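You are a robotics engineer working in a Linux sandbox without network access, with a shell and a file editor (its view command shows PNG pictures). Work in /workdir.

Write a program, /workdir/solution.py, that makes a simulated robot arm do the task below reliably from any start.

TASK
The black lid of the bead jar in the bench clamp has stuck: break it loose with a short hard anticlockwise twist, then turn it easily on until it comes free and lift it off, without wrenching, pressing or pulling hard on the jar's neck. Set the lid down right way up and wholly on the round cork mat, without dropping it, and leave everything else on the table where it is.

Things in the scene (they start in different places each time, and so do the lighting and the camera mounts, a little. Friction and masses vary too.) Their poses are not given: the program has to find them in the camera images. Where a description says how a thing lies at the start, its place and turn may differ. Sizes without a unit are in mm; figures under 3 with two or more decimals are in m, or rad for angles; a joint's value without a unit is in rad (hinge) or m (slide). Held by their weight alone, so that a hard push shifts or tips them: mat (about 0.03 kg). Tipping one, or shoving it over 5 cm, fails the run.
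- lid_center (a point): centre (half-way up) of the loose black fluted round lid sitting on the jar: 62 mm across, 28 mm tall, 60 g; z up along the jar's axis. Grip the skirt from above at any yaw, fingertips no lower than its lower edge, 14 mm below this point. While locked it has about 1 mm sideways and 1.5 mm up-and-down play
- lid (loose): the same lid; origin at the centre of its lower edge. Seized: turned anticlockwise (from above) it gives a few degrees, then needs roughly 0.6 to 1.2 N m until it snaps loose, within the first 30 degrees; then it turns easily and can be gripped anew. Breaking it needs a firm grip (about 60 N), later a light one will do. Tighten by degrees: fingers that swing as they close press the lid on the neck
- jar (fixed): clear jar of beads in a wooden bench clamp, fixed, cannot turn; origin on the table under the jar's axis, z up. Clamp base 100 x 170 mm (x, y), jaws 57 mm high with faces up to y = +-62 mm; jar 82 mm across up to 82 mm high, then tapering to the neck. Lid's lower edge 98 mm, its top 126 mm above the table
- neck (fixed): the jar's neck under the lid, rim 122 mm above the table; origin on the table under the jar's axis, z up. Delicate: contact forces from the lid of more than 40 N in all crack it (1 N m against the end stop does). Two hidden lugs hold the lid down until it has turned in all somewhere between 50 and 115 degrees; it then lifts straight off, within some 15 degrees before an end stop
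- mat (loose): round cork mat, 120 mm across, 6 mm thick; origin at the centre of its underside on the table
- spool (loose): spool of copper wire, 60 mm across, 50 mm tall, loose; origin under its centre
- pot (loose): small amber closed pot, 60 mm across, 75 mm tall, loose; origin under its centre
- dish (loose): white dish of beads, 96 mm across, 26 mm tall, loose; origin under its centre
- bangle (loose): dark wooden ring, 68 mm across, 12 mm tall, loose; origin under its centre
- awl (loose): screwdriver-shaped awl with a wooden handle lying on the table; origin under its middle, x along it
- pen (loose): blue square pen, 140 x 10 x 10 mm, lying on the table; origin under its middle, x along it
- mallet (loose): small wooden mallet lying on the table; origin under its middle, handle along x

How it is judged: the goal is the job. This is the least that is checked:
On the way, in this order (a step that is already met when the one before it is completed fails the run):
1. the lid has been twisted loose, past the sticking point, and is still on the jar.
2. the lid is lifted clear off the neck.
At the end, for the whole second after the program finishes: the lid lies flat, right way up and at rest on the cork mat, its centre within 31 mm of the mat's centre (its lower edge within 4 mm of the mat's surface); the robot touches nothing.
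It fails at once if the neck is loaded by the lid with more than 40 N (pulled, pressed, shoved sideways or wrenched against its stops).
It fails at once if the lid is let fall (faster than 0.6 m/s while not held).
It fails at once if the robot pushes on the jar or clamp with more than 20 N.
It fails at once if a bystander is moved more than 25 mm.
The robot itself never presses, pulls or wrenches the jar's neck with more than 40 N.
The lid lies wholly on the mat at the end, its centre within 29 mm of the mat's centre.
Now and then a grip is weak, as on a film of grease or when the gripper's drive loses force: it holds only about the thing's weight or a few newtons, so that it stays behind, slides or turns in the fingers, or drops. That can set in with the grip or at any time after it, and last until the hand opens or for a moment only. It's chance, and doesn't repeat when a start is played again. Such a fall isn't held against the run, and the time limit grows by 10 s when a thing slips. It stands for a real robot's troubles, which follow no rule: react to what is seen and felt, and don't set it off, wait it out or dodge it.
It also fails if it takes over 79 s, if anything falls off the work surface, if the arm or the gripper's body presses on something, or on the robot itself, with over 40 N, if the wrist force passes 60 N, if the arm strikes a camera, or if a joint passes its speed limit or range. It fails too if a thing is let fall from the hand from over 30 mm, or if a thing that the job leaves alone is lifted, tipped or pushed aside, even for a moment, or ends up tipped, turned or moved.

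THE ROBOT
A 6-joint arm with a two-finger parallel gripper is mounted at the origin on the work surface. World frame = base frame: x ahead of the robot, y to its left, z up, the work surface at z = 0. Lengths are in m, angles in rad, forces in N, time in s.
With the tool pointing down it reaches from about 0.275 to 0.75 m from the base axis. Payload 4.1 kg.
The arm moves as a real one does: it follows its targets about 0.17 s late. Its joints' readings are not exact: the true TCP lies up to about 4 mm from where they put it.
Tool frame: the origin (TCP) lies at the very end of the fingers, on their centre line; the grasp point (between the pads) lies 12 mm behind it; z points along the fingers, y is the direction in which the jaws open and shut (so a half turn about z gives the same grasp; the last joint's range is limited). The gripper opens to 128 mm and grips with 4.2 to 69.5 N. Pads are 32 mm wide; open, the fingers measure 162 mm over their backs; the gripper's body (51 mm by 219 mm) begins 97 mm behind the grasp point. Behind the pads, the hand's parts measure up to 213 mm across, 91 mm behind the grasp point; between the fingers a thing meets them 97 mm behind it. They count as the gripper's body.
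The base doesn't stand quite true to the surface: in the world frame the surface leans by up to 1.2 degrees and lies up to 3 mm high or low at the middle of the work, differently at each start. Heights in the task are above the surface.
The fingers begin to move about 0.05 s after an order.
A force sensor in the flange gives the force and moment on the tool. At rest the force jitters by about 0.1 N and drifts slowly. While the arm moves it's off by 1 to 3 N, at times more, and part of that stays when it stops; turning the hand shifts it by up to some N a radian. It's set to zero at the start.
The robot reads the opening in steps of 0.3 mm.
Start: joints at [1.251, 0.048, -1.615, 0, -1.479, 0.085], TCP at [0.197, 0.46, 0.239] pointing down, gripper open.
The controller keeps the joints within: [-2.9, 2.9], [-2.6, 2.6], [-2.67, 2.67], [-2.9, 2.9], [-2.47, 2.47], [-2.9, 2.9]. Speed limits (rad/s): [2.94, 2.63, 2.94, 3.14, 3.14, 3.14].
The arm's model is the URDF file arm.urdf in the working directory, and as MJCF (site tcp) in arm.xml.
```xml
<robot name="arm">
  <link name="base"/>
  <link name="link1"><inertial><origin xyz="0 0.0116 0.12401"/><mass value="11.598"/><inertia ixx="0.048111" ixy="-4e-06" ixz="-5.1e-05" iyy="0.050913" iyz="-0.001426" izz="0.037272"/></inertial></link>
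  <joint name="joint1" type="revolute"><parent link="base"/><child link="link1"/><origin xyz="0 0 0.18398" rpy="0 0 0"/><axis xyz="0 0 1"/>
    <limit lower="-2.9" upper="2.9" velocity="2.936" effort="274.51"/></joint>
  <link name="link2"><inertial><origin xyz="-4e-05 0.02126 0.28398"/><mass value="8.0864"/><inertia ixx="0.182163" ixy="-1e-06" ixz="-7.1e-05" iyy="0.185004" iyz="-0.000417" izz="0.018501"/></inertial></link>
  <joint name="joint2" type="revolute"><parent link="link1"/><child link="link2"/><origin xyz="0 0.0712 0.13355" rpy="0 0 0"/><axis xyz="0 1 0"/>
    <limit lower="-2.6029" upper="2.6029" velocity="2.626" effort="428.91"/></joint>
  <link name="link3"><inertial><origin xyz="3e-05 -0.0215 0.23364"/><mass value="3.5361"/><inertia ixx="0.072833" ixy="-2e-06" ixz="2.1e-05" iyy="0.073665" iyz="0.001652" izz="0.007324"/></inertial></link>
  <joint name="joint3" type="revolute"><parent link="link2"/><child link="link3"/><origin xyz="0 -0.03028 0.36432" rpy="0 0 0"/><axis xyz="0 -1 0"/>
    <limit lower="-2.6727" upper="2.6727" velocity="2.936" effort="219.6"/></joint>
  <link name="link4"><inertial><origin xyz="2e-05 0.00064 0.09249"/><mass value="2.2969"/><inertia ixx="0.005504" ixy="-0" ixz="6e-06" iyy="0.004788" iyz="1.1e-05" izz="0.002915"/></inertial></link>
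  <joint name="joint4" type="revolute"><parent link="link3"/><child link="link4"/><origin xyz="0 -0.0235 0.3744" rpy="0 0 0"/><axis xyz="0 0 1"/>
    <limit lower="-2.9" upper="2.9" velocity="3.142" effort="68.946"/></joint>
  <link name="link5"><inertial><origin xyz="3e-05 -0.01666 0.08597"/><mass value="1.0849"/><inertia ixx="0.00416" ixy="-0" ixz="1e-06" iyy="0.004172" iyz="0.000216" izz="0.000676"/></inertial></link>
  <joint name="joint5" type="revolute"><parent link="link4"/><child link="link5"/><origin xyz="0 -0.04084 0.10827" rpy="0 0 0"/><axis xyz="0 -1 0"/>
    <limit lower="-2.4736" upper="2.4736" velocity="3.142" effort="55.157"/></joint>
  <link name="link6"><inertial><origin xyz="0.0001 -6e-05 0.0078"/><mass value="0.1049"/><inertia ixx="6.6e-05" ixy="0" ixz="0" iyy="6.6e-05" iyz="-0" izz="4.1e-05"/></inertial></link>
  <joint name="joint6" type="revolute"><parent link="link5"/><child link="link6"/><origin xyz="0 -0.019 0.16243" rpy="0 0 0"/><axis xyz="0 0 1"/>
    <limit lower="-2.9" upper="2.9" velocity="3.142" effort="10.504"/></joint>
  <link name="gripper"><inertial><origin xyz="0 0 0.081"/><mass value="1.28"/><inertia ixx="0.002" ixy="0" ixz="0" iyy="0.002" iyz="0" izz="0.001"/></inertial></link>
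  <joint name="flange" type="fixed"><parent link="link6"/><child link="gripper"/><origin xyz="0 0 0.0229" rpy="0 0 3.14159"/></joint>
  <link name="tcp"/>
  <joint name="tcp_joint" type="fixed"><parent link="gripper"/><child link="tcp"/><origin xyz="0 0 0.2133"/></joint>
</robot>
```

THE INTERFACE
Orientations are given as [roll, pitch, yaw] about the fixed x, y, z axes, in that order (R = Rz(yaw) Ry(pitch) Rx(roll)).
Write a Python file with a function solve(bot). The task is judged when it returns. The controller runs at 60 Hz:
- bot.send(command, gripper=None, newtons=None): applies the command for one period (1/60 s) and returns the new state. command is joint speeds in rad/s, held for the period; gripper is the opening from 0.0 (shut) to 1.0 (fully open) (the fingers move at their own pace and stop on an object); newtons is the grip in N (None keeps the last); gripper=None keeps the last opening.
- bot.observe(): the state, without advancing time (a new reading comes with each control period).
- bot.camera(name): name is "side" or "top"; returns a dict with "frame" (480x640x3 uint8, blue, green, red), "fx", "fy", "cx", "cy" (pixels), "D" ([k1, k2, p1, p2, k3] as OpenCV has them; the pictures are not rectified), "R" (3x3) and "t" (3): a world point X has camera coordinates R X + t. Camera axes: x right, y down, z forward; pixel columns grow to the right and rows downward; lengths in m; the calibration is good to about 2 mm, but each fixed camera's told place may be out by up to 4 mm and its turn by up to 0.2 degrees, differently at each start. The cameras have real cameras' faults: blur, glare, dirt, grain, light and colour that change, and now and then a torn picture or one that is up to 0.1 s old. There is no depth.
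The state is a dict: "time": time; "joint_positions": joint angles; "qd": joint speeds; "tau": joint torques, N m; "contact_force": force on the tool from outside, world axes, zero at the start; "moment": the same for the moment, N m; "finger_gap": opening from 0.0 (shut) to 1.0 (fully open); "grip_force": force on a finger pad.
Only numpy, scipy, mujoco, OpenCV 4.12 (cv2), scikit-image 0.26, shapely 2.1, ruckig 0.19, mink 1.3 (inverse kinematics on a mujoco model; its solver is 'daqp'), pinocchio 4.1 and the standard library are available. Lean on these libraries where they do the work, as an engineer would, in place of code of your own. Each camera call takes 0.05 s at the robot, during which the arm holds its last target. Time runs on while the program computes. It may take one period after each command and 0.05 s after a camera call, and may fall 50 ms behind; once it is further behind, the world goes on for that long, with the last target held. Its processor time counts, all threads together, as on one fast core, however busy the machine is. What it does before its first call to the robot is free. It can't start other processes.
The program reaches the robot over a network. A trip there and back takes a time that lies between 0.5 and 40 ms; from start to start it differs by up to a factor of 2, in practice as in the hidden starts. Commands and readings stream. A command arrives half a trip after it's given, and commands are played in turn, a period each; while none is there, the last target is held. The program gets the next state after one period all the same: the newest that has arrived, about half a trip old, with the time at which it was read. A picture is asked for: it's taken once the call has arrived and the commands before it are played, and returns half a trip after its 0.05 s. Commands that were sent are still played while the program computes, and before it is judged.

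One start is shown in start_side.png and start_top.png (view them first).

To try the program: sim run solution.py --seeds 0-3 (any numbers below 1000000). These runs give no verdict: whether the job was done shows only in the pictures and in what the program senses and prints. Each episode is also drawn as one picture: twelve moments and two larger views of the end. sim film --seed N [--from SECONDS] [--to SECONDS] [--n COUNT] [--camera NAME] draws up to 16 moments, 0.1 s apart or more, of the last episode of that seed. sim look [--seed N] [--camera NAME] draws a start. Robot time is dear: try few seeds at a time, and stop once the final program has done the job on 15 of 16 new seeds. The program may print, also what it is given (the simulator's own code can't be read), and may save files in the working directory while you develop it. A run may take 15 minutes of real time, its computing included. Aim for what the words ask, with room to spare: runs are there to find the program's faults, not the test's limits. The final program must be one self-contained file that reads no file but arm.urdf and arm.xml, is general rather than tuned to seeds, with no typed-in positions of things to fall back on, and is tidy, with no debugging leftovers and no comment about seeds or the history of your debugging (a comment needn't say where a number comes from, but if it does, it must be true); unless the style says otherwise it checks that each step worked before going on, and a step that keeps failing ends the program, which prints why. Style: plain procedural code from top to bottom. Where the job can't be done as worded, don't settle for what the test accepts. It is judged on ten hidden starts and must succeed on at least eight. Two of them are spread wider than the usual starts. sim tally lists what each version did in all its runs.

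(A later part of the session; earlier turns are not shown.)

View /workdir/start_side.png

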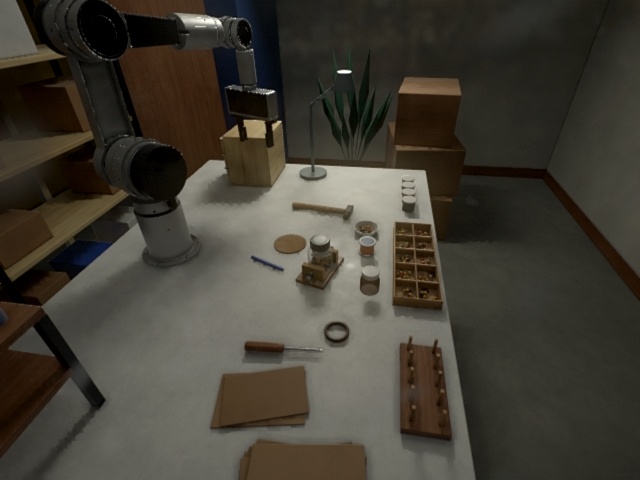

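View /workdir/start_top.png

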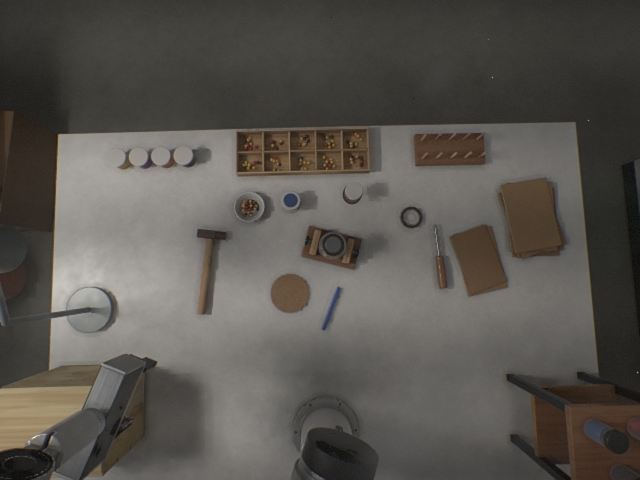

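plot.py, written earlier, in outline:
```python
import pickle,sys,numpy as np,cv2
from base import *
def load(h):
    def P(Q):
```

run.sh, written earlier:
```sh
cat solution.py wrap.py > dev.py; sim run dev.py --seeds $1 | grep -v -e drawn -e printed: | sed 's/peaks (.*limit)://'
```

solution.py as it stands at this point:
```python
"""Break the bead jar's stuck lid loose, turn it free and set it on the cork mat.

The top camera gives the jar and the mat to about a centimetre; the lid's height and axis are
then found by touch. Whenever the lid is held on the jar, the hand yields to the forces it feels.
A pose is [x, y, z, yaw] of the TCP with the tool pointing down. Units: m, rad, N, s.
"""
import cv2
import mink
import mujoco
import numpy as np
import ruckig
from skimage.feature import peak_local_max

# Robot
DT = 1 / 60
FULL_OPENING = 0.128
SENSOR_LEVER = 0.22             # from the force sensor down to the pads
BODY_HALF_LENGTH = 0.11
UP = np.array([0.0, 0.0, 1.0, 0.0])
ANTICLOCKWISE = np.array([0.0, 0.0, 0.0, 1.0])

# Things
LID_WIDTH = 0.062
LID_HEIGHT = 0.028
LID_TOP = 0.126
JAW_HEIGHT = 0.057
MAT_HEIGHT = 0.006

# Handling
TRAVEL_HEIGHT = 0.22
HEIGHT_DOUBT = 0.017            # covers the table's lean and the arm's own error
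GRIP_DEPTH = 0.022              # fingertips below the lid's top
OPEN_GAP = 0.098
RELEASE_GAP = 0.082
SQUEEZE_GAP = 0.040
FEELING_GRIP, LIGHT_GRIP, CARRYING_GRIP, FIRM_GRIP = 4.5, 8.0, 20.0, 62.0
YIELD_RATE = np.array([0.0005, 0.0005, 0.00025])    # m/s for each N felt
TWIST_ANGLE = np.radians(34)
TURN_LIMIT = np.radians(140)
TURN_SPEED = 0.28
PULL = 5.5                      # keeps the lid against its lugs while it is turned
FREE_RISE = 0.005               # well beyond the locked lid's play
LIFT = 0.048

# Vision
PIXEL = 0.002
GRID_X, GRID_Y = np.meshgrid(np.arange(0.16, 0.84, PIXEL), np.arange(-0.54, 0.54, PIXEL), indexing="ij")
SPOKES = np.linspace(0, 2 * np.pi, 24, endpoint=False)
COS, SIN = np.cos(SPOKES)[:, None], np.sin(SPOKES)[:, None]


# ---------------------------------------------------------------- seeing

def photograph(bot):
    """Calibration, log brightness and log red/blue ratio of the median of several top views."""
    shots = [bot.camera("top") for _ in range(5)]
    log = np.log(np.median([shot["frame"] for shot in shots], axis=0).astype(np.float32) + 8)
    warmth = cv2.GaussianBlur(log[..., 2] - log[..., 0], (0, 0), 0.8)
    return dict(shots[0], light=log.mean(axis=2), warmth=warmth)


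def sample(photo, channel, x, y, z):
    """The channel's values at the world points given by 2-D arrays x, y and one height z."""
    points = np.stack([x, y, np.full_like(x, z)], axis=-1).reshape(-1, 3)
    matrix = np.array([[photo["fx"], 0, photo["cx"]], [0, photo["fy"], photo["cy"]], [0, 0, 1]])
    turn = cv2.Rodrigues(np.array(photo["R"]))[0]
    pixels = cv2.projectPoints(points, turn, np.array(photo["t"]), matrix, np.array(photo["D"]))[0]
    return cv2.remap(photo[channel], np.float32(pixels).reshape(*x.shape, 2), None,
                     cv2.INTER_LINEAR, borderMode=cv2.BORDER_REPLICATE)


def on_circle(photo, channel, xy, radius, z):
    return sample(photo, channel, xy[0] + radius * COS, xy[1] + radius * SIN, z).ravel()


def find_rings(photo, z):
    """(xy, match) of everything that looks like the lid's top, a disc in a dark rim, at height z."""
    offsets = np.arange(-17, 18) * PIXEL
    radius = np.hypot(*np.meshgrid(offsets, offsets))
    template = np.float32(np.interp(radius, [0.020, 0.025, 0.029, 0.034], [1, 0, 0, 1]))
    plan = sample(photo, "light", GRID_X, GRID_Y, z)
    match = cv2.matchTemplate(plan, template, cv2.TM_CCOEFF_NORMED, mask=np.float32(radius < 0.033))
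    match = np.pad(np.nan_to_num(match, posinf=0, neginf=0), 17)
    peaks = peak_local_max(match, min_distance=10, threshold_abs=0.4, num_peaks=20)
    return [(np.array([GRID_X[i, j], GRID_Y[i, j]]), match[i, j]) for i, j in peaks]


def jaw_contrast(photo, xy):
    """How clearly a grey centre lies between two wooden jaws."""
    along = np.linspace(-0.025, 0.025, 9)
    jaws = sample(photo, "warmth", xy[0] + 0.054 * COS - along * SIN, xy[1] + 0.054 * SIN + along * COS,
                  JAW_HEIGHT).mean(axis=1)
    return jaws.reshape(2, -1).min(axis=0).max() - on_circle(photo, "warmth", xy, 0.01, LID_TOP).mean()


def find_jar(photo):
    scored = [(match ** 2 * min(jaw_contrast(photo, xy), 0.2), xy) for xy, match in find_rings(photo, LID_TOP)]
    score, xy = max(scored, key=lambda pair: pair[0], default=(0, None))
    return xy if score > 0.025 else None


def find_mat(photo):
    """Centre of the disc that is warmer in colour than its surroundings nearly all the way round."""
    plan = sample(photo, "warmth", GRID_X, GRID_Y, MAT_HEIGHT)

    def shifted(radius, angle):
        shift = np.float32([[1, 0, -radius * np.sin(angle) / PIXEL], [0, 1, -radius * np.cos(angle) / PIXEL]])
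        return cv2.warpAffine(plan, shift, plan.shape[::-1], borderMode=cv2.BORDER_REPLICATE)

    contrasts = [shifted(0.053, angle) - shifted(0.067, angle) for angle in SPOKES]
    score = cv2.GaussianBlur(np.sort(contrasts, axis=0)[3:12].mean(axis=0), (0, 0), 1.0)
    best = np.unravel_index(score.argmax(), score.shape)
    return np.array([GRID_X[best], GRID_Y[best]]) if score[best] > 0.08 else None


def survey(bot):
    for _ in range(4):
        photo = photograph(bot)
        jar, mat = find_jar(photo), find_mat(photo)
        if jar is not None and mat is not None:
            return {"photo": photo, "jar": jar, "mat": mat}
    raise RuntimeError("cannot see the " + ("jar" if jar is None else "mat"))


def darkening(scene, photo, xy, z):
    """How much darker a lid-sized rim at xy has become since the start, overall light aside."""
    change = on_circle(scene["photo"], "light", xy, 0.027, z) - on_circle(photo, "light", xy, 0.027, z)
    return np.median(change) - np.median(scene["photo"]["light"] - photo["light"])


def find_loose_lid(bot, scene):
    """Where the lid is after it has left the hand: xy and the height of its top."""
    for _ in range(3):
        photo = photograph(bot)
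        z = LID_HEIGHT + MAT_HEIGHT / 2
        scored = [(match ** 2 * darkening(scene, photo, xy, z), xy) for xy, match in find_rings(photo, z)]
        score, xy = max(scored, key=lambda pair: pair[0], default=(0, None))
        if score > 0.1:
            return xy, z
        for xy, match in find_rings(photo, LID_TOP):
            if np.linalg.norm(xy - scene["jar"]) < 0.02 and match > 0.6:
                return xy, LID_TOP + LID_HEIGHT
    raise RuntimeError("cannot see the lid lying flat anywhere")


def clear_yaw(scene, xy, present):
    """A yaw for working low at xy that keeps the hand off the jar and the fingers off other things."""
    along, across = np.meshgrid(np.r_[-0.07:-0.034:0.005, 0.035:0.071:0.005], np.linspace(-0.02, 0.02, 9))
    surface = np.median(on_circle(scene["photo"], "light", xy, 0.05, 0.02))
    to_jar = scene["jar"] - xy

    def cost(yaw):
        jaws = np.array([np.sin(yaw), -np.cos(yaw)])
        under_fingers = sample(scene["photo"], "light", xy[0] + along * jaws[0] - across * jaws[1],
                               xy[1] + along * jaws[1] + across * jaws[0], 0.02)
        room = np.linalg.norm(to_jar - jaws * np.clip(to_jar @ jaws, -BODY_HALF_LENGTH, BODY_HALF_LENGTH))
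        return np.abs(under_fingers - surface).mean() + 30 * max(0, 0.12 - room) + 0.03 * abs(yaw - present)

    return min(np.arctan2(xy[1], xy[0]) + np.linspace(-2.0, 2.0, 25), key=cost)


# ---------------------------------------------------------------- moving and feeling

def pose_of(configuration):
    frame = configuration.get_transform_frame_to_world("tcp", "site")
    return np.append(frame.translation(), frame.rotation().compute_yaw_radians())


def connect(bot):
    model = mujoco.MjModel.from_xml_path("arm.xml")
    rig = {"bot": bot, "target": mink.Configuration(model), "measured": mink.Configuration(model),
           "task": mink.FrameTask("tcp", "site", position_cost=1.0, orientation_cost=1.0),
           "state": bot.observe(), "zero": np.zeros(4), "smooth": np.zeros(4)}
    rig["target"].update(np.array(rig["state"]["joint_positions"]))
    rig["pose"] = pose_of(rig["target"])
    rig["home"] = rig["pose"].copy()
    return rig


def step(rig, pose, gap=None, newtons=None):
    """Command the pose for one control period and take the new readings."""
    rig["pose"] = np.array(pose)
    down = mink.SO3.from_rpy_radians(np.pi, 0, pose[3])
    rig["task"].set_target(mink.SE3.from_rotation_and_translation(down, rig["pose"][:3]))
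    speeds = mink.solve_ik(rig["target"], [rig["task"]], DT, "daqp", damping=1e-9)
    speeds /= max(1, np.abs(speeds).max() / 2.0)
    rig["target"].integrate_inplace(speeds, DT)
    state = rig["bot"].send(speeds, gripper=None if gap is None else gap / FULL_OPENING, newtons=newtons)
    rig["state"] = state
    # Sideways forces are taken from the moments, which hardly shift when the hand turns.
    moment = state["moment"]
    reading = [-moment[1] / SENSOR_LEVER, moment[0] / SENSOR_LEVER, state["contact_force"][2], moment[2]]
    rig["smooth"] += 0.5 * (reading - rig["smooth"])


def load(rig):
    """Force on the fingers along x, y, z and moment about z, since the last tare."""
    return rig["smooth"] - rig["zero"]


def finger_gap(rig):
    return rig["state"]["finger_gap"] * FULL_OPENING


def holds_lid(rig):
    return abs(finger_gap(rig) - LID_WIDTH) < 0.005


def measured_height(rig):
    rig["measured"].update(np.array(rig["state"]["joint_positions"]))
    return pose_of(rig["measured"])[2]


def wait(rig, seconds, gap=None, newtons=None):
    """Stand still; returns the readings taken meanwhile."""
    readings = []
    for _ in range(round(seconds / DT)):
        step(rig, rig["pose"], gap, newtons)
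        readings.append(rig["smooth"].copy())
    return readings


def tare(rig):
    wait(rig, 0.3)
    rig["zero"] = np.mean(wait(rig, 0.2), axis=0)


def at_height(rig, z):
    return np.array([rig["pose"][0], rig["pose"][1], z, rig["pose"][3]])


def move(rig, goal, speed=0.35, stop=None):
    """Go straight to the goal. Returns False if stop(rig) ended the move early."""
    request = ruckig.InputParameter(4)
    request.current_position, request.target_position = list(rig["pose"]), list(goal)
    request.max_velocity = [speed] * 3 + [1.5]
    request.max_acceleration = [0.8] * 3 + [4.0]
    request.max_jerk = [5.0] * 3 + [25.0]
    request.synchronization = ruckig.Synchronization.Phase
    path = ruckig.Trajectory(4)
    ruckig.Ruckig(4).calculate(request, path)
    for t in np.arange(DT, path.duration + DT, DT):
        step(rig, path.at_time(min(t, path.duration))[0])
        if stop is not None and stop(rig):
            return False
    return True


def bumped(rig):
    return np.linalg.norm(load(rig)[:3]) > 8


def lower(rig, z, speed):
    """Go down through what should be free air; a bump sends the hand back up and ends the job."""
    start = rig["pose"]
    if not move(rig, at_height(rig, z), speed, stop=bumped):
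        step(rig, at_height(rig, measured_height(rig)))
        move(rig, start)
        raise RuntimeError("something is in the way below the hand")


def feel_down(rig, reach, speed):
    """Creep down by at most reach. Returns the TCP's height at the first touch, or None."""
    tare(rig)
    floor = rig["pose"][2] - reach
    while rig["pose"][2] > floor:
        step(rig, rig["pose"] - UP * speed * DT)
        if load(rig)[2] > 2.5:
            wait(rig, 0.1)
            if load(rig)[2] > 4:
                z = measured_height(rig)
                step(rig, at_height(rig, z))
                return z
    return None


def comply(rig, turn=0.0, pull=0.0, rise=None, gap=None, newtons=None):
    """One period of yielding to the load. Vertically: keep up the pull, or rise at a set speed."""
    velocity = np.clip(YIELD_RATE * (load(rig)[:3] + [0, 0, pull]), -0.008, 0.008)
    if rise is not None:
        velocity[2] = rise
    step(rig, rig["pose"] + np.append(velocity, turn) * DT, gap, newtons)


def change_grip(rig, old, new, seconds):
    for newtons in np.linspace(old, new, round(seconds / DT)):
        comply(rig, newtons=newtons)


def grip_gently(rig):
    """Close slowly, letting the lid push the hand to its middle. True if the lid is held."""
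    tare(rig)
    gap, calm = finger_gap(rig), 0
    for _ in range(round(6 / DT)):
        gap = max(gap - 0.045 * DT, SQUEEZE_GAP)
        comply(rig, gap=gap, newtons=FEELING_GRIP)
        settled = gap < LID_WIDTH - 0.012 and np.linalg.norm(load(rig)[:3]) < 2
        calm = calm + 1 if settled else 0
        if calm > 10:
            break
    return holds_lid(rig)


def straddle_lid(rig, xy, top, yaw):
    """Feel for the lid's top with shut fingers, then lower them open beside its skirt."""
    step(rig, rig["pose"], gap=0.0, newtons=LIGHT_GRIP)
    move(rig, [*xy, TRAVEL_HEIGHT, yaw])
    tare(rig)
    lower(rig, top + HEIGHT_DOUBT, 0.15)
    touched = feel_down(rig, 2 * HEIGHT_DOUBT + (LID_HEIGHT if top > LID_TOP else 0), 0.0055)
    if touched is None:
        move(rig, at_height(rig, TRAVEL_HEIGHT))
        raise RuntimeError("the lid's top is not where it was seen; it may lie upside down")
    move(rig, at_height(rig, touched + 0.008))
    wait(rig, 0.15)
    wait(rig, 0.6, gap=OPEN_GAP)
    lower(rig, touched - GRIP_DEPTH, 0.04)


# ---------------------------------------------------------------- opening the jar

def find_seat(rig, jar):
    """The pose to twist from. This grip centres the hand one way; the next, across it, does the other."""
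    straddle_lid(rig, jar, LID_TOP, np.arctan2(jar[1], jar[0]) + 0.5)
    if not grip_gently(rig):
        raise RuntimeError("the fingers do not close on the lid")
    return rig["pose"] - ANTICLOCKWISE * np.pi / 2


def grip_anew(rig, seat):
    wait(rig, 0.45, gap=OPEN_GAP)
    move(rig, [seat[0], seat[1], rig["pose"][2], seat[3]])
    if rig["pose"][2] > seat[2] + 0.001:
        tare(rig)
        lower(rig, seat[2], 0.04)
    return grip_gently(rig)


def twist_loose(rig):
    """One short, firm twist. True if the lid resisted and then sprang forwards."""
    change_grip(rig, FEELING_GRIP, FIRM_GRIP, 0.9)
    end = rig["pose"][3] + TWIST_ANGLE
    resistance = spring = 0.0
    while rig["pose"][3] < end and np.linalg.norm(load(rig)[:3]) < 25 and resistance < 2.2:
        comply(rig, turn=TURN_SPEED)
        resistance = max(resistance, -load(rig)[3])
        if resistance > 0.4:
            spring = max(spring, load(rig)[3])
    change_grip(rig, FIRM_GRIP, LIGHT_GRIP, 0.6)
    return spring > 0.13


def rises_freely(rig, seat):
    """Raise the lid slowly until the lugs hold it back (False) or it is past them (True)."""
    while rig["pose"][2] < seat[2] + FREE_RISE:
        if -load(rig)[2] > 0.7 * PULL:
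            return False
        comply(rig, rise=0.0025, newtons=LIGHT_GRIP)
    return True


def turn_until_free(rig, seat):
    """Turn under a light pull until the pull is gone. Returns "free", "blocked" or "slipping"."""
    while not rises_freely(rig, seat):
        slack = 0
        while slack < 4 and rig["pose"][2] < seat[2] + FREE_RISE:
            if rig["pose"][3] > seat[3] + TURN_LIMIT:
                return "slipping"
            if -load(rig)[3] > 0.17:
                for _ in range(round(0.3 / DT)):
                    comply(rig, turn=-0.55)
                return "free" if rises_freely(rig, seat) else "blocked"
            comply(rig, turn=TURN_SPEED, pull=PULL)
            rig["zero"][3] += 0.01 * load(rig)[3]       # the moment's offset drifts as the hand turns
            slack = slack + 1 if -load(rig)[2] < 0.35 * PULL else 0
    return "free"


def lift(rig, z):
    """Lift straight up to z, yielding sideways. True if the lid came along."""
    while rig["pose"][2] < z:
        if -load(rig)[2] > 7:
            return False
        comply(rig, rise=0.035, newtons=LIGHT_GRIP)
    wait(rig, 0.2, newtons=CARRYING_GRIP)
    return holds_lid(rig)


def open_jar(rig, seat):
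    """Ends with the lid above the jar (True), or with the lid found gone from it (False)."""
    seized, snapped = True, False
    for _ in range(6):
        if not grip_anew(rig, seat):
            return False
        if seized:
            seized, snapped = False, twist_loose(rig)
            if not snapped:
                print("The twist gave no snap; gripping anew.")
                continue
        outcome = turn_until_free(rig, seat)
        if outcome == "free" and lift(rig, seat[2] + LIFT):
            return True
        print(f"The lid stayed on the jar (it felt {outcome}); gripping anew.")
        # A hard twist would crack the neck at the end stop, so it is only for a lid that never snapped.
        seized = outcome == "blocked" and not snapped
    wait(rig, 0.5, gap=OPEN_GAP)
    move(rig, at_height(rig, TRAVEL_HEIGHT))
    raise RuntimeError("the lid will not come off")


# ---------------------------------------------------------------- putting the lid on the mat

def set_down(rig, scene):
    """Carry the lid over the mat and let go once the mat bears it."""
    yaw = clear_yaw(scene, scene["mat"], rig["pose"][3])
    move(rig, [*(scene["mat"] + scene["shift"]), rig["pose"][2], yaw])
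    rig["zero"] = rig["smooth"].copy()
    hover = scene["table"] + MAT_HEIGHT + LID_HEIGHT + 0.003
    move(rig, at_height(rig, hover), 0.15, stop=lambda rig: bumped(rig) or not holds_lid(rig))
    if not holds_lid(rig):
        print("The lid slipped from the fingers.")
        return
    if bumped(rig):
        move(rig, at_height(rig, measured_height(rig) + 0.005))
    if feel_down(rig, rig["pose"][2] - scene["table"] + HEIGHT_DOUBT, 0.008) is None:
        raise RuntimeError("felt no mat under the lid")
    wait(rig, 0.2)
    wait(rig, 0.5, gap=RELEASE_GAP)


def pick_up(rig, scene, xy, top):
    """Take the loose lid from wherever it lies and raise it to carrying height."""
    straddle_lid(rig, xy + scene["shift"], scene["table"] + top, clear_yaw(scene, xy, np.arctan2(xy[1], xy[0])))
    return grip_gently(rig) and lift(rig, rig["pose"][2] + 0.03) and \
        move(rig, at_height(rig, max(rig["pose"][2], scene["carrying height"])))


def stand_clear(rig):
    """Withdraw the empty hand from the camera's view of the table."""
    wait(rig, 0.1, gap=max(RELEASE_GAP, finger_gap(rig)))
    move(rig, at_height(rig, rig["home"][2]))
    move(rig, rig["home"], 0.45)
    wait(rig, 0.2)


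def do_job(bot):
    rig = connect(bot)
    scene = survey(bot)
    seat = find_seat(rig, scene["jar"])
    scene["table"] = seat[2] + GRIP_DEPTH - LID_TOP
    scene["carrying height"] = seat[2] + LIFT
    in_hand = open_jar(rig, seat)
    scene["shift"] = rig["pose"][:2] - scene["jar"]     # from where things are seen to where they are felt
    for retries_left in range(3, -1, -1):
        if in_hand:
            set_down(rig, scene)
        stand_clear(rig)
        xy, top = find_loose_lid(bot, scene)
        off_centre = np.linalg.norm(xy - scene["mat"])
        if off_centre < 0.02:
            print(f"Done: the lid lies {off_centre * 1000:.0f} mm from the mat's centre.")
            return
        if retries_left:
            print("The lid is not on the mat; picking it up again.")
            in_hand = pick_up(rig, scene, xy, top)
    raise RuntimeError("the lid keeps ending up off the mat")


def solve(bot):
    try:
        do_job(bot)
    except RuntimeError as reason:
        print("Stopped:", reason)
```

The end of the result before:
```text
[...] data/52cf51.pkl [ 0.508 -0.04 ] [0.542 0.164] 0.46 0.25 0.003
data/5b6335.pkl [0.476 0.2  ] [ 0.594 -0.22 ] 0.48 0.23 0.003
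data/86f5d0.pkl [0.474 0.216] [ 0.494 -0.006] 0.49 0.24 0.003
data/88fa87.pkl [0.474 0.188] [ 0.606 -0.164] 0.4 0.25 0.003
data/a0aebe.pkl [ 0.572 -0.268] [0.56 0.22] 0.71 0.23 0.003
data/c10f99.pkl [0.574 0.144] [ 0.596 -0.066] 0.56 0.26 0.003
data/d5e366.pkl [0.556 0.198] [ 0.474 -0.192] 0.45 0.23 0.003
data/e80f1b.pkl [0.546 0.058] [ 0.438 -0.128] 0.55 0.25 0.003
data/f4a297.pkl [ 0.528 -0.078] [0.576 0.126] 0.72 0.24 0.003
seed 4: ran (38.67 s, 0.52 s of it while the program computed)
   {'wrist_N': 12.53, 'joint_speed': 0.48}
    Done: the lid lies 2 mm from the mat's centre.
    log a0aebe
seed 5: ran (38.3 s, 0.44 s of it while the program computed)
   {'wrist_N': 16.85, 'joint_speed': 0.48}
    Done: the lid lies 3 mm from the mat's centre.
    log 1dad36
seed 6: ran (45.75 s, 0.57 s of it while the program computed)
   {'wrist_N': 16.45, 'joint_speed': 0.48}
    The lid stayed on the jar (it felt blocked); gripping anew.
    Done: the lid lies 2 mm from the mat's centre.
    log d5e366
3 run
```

```bash
cd /workdir; python plot.py d5e366 12 36; python plot.py 1dad36 12 36 m2.png; ls -t pics | head -3; cp pics/$(ls -t pics | grep _5.png | head -1) f.png
```

View /workdir/m.png

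View /workdir/m2.png

View /workdir/f.png

```text
film_20_6.png
film_20_5.png
film_20_4.png
```

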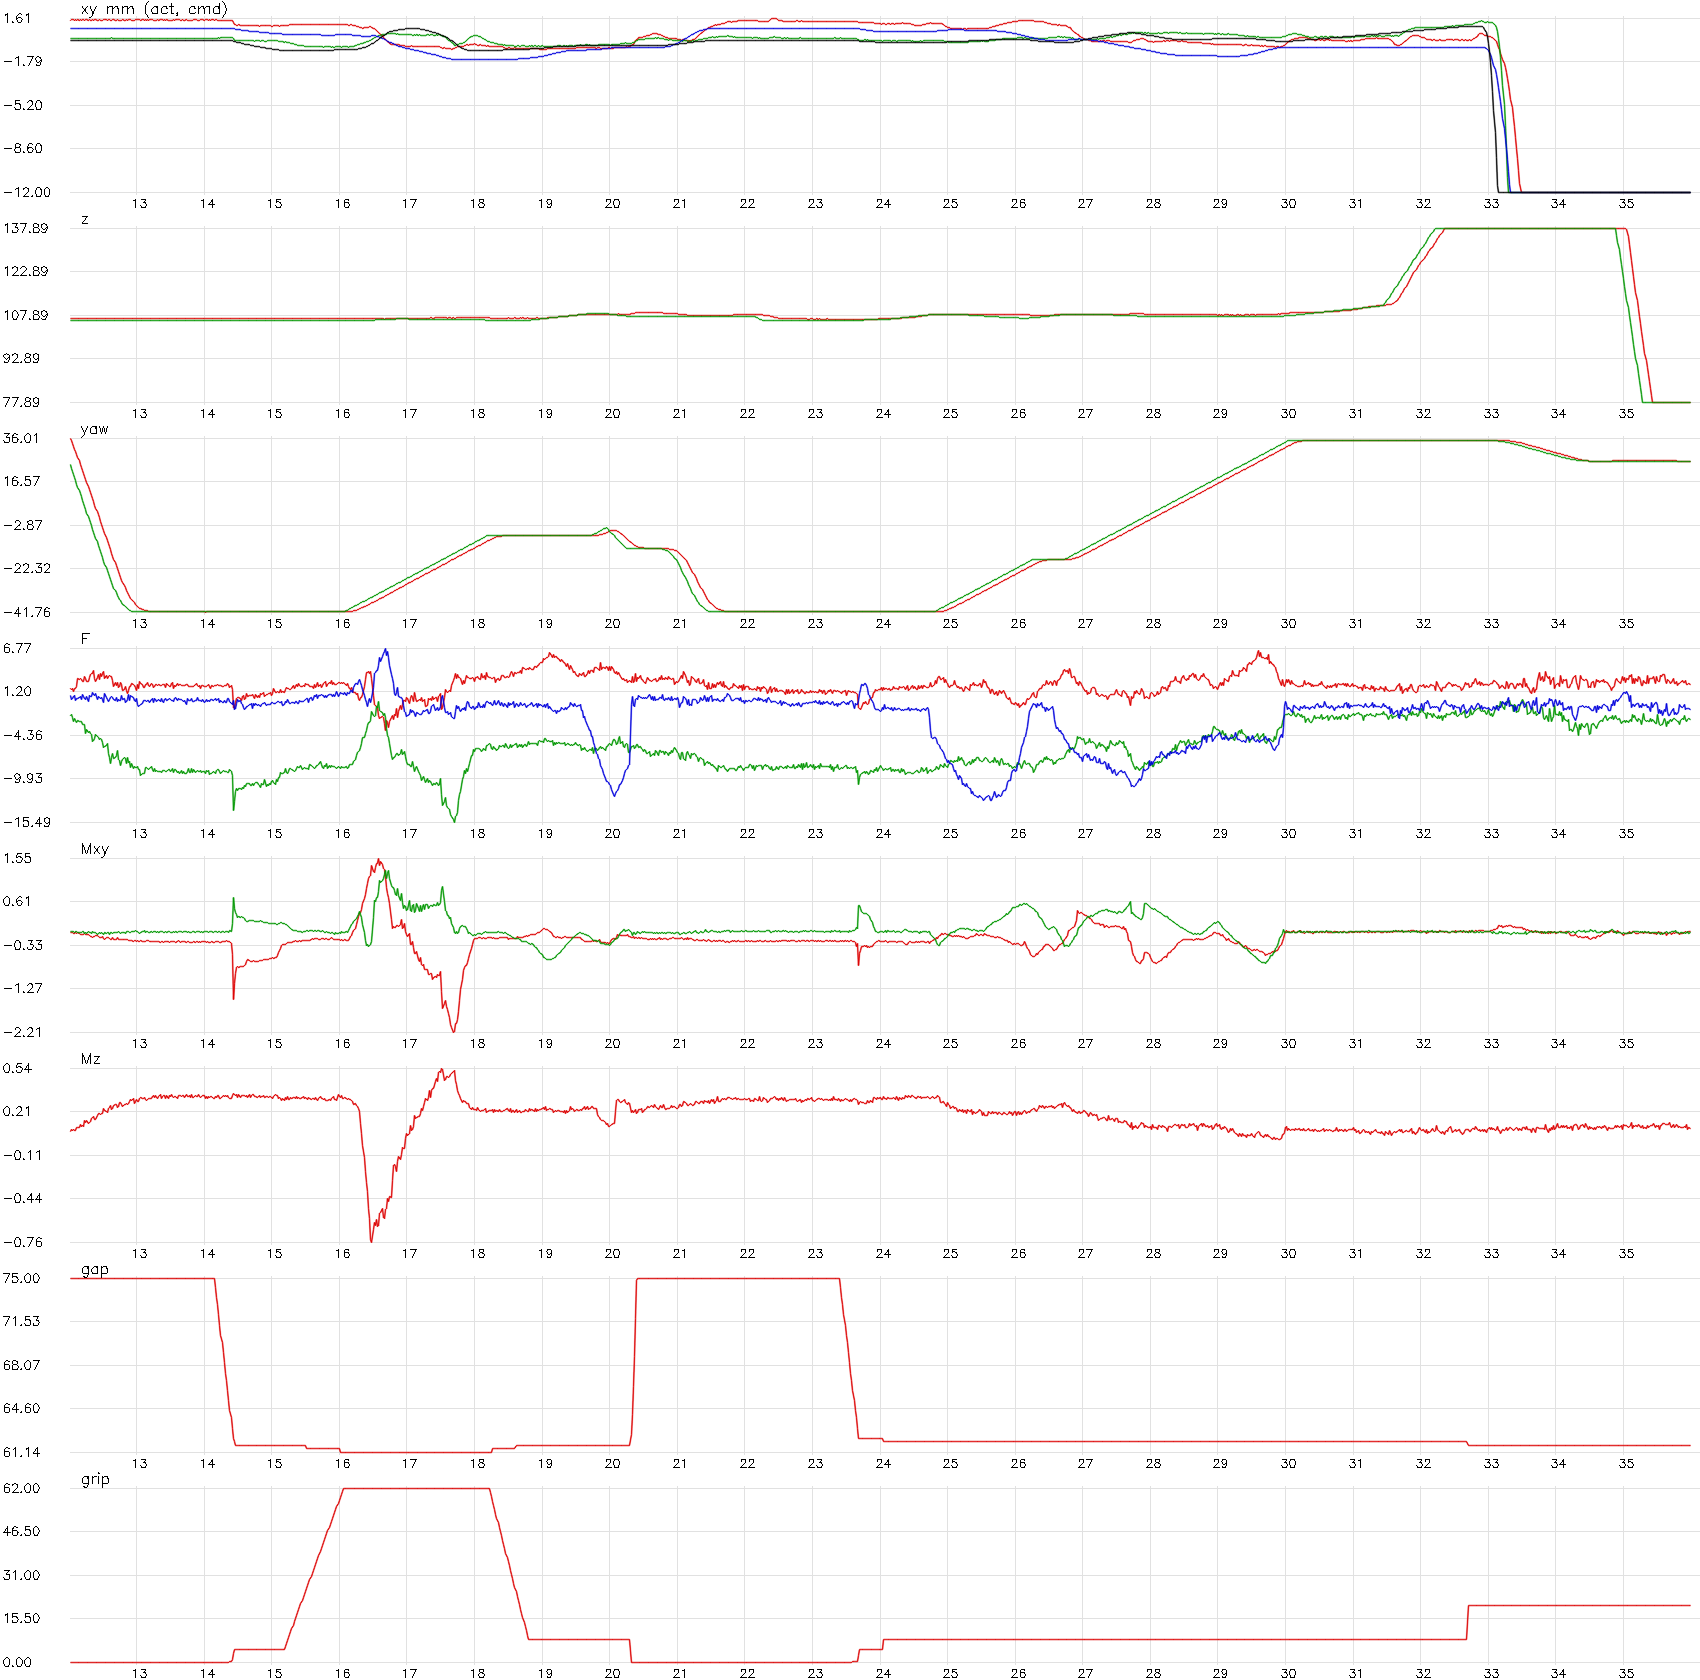

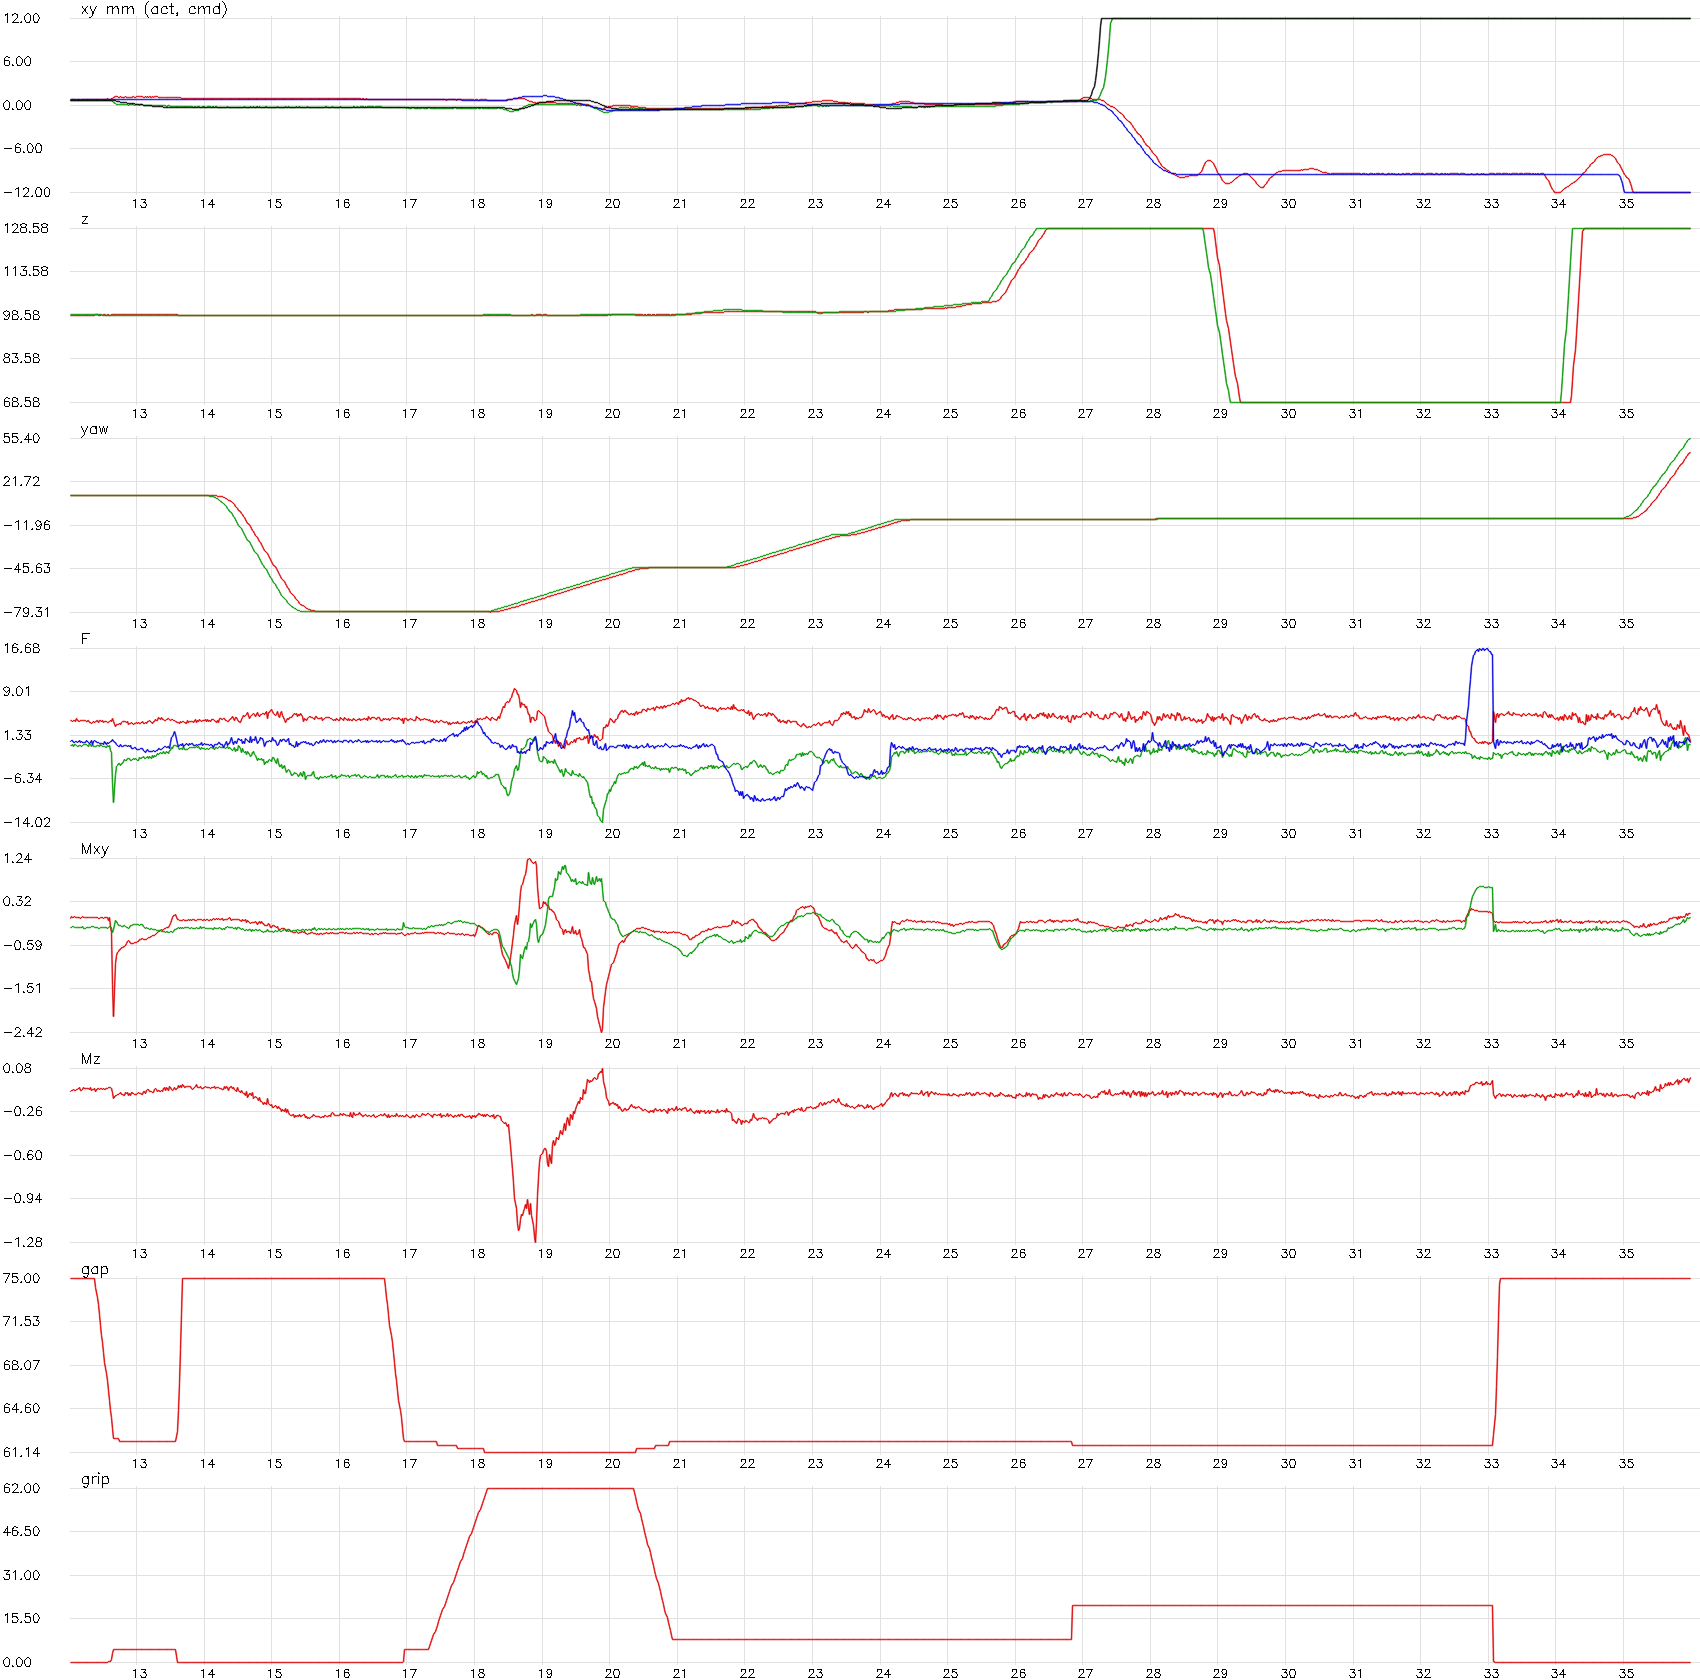

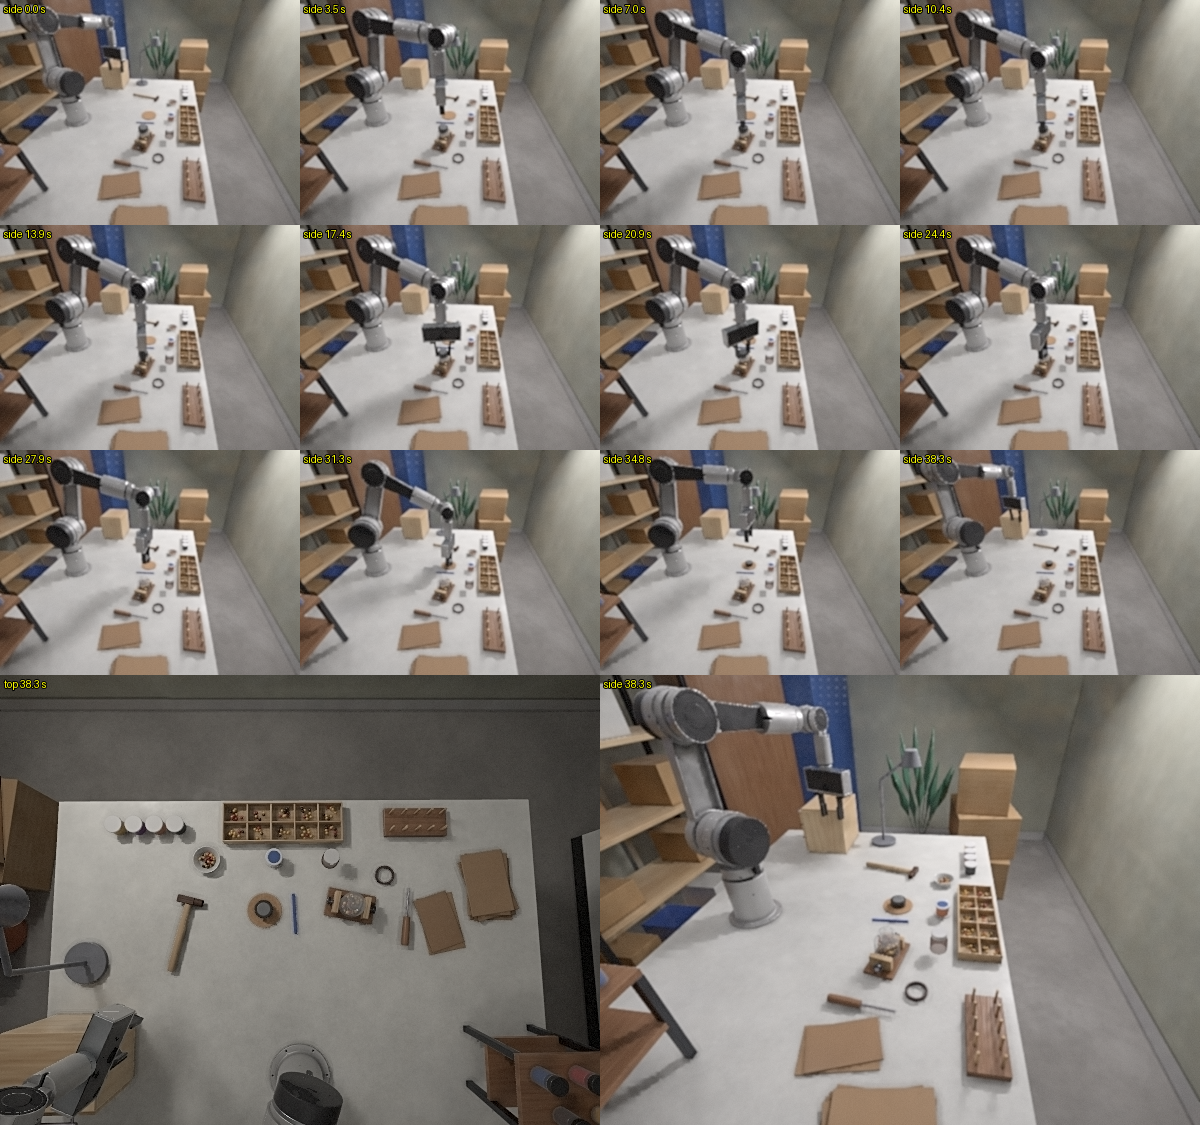

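```bash
cd /workdir; python - <<'E'
s=open('solution.py').read()
def rep(a,b):
    global s
    assert s.count(a)==1,a
    s=s.replace(a,b)
rep("0.0005, 0.0005, 0.00025]","0.0005, 0.0005, 0.00012]")
rep('''"state": bot.observe(), "zero": np.zeros(4), "smooth": np.zeros(4)}''','''"state": bot.observe(), "smooth": np.zeros(4),
           "zero": np.zeros(4), "zero yaw": 0.0, "drift per radian": np.zeros(4)}''')
rep('''    return rig["smooth"] - rig["zero"]
''','''    return rig["smooth"] - rig["zero"] - rig["drift per radian"] * (rig["pose"][3] - rig["zero yaw"])
''')
rep('''    rig["zero"] = np.mean(wait(rig, 0.2), axis=0)
''','''    rig["zero"], rig["zero yaw"] = np.mean(wait(rig, 0.2), axis=0), rig["pose"][3]
''')
rep("    return abs(finger_gap(rig) - LID_WIDTH) < 0.005","    return -0.003 < finger_gap(rig) - LID_WIDTH < 0.007")
rep('''    """Go down through what should be free air; a bump sends the hand back up and ends the job."""
    start = rig["pose"]
    if not move(rig, at_height(rig, z), speed, stop=bumped):
        step(rig, at_height(rig, measured_height(rig)))
        move(rig, start)
        raise RuntimeError("something is in the way below the hand")
''','''    """Go down through what should be free air; after a bump, back up and try once more slowly."""
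    start = rig["pose"]
    for pace in (speed, 0.015):
        tare(rig)
        if move(rig, at_height(rig, z), pace, stop=bumped):
            return
        step(rig, at_height(rig, measured_height(rig)))
        move(rig, start)
    raise RuntimeError("something is in the way below the hand")
''')
rep('''    tare(rig)
    lower(rig, top''','''    lower(rig, top''')
rep('''        tare(rig)
        lower(rig, seat''','''        lower(rig, seat''')
rep('''    wait(rig, 0.6, gap=OPEN_GAP)
''','''    wait(rig, 0.3, gap=OPEN_GAP)
''')
rep('''    return rig["pose"] - ANTICLOCKWISE * np.pi / 2


def grip_anew(rig, seat):
    wait(rig, 0.45, gap=OPEN_GAP)
    move(rig, [seat[0], seat[1], rig["pose"][2], seat[3]])
    if rig["pose"][2] > seat[2] + 0.001:
        lower(rig, seat[2], 0.04)
    return grip_gently(rig)
''','''    seat = rig["pose"] - ANTICLOCKWISE * np.pi / 2
    # The open-handed quarter turn shows how the moment readings drift with yaw.
    before = rig["zero"]
    return_to_seat(rig, seat)
    tare(rig)
    rig["drift per radian"] = (before - rig["zero"]) / (np.pi / 2) * [1, 1, 0, 1]
    return seat


def return_to_seat(rig, seat):
    wait(rig, 0.4, gap=OPEN_GAP)
    move(rig, [seat[0], seat[1], rig["pose"][2], seat[3]])
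    if rig["pose"][2] > seat[2] + 0.001:
        lower(rig, seat[2], 0.04)
''')
rep('''    for _ in range(6):
        if not grip_anew(rig, seat):
''','''    for attempt in range(6):
        if attempt:
            return_to_seat(rig, seat)
        if not grip_gently(rig):
''')
rep("> 0.7 * PULL","> 0.62 * PULL"); rep("rise=0.0025","rise=0.002"); rep("< 0.35 * PULL","< 0.42 * PULL")
rep("-load(rig)[3] > 0.17","-load(rig)[3] > 0.18")
rep('''            rig["zero"][3] += 0.01 * load(rig)[3]       # the moment's offset drifts as the hand turns''','''            rig["zero"][3] += 0.01 * load(rig)[3]       # slow changes are drift, not a stop''')
rep('''    rig["zero"] = rig["smooth"].copy()
''','''    rig["zero"] += load(rig)
''')
rep("HEIGHT_DOUBT, 0.008) is None","HEIGHT_DOUBT, 0.007) is None")
rep("    # Sideways forces are taken from the moments, which hardly shift when the hand turns.","    # Sideways forces are taken from the moments, which shift far less when the hand turns.")
open('solution.py','w').write(s)
E
cat > t2.py <<'E'
from solution import *
import pickle,glob,time,types,sys
ims=[]
for f in sorted(glob.glob('logs/*.pkl')):
    log,cams=pickle.load(open(f,'rb'))
    if len(cams)<10: continue
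    it=iter([c[2] for c in cams]); b=types.SimpleNamespace(camera=lambda n:next(it))
    s=survey(b); it=iter([c[2] for c in cams[-5:]]); p=photograph(b)
    r=sorted([(round(float(m**2*darkening(s,p,xy,.031)),2),round(float(m),2)) for xy,m in find_rings(p,.031)])[::-1][:3]
    print(f,r,[(round(float(m),2),round(float(darkening(s,p,xy,.126)),2)) for xy,m in find_rings(p,.126) if np.linalg.norm(xy-s['jar'])<.02])
E
python t2.py; bash run.sh 7-12
cat > summ.py <<'E'
from plot import *
import glob,os
for f in sorted(glob.glob('logs/*.pkl'),key=os.path.getmtime)[-int(sys.argv[1]):]:
    h=f[5:11]; d=load(h); log=pickle.load(open(f,'rb'))[0]
    N=[];n=0
    for l in log:
        n=l[2] if l[2] is not None else n; N.append(n)
    N=np.array(N); firm=np.where(N>61)[0]; i0,i1=firm[0],firm[-1]; Mz=np.convolve(d['M'][:,2],[.5,.3,.2],'same'); z=Mz[i0-20:i0].mean()
    j=np.where(N==20)[0][0]; lat=np.hypot(d['M'][:,0],d['M'][:,1])/.22
    k=i1+40; yaw=np.degrees(d['p'][:,3])
    print(h,'touch %.0f twist %.2f spring %.2f lat %.0f Fz %.0f..%.0f | turn: total %.0f Mz dip %.2f pull %.0f lat %.0f | set %.0f'%(d['F'][:i0-300,2].max(),z-Mz[i0:i1].min(),Mz[i0:i1].max()-z,lat[i0:i1].max(),d['F'][i0:i1,2].min(),d['F'][i0:i1,2].max(),yaw[j]-yaw[i0],(np.interp(yaw[k:j],[yaw[i0],yaw[j]],[z,Mz[j-10:j].mean()])-Mz[k:j]).max(),-d['F'][k:j,2].min(),lat[k:j].max(),d['F'][j:,2].max()))
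E
python summ.py 6
```

```text
logs/1dad36.pkl [(0.47, 0.9), (0.0, 0.84), (0.0, 0.61)] []
logs/a0aebe.pkl [(0.21, 0.75), (0.01, 0.64), (0.01, 0.53)] []
logs/d5e366.pkl [(0.31, 0.85), (-0.0, 0.8), (-0.0, 0.6)] [(0.47, -0.09)]
seed 7: ran (40.31 s, 0.54 s of it while the program computed)
   {'wrist_N': 18.34, 'joint_speed': 0.48}
    Done: the lid lies 2 mm from the mat's centre.
    log 4b10a0
seed 8: ran (55.83 s, 0.46 s of it while the program computed)
   {'wrist_N': 12.34, 'joint_speed': 0.48}
    The twist gave no snap; gripping anew.
    The lid stayed on the jar (it felt blocked); gripping anew.
    Done: the lid lies 4 mm from the mat's centre.
    log 5b6335
seed 9: ran (66.7 s, 0.57 s of it while the program computed)
   {'wrist_N': 12.42, 'joint_speed': 0.48}
    The twist gave no snap; gripping anew.
    The lid stayed on the jar (it felt free); gripping anew.
    The lid stayed on the jar (it felt blocked); gripping anew.
    Done: the lid lies 2 mm from the mat's centre.
    log 88fa87
seed 10: ran (40.08 s, 0.45 s of it while the program computed)
   {'wrist_N': 11.82, 'joint_speed': 0.48}
    Done: the lid lies 2 mm from the mat's centre.
    log 328a08
seed 11: ran (41.43 s, 0.33 s of it while the program computed)
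   {'wrist_N': 15.11, 'joint_speed': 0.57}
    Done: the lid lies 2 mm from the mat's centre.
    log 408ef5
seed 12: ran (40.38 s, 0.45 s of it while the program computed)
   {'wrist_N': 13.15, 'joint_speed': 0.48}
    Done: the lid lies 2 mm from the mat's centre.
    log c10f99
6 run
328a08 touch 11 twist 1.01 spring 0.35 lat 10 Fz -3..9 | turn: total 76 Mz dip 0.06 pull 11 lat 3 | set 11
4b10a0 touch 11 twist 1.05 spring 0.35 lat 9 Fz -3..6 | turn: total 74 Mz dip 0.09 pull 14 lat 4 | set 19
5b6335 touch 10 twist 1.04 spring 0.27 lat 11 Fz -8..8 | turn: total 78 Mz dip 0.12 pull 13 lat 3 | set 11
c10f99 touch 10 twist 1.06 spring 0.22 lat 12 Fz -2..8 | turn: total 89 Mz dip 0.11 pull 12 lat 2 | set 13
408ef5 touch 11 twist 1.22 spring 0.33 lat 10 Fz -5..7 | turn: total 78 Mz dip 0.07 pull 11 lat 2 | set 16
Traceback (most recent call last):
  File "/workdir/summ.py", line 11, in <module>
    print(h,'touch %.0f twist %.2f spring %.2f lat %.0f Fz %.0f..%.0f | turn: total %.0f Mz dip %.2f pull %.0f lat %.0f | set %.0f'%(d['F'][:i0-300,2].max(),z-Mz[i0:i1].min(),Mz[i0:i1].max()-z,lat[i0:i1].max(),d['F'][i0:i1,2].min(),d['F'][i0:i1,2].max(),yaw[j]-yaw[i0],(np.interp(yaw[k:j],[yaw[i0],yaw[j]],[z,Mz[j-10:j].mean()])-Mz[k:j]).max(),-d['F'][k:j,2].min(),lat[k:j].max(),d['F'][j:,2].max()))
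                                                                                                                                                                                                                                                                             ~~~~~~~~~~~~~~~~~~~~~~~~~~~~~~~~~~~~~~~~~~~~~~~~~~~~~~~~~~~~~~~~~~~~~~~~^^
ValueError: zero-size array to reduction operation maximum which has no identity
```

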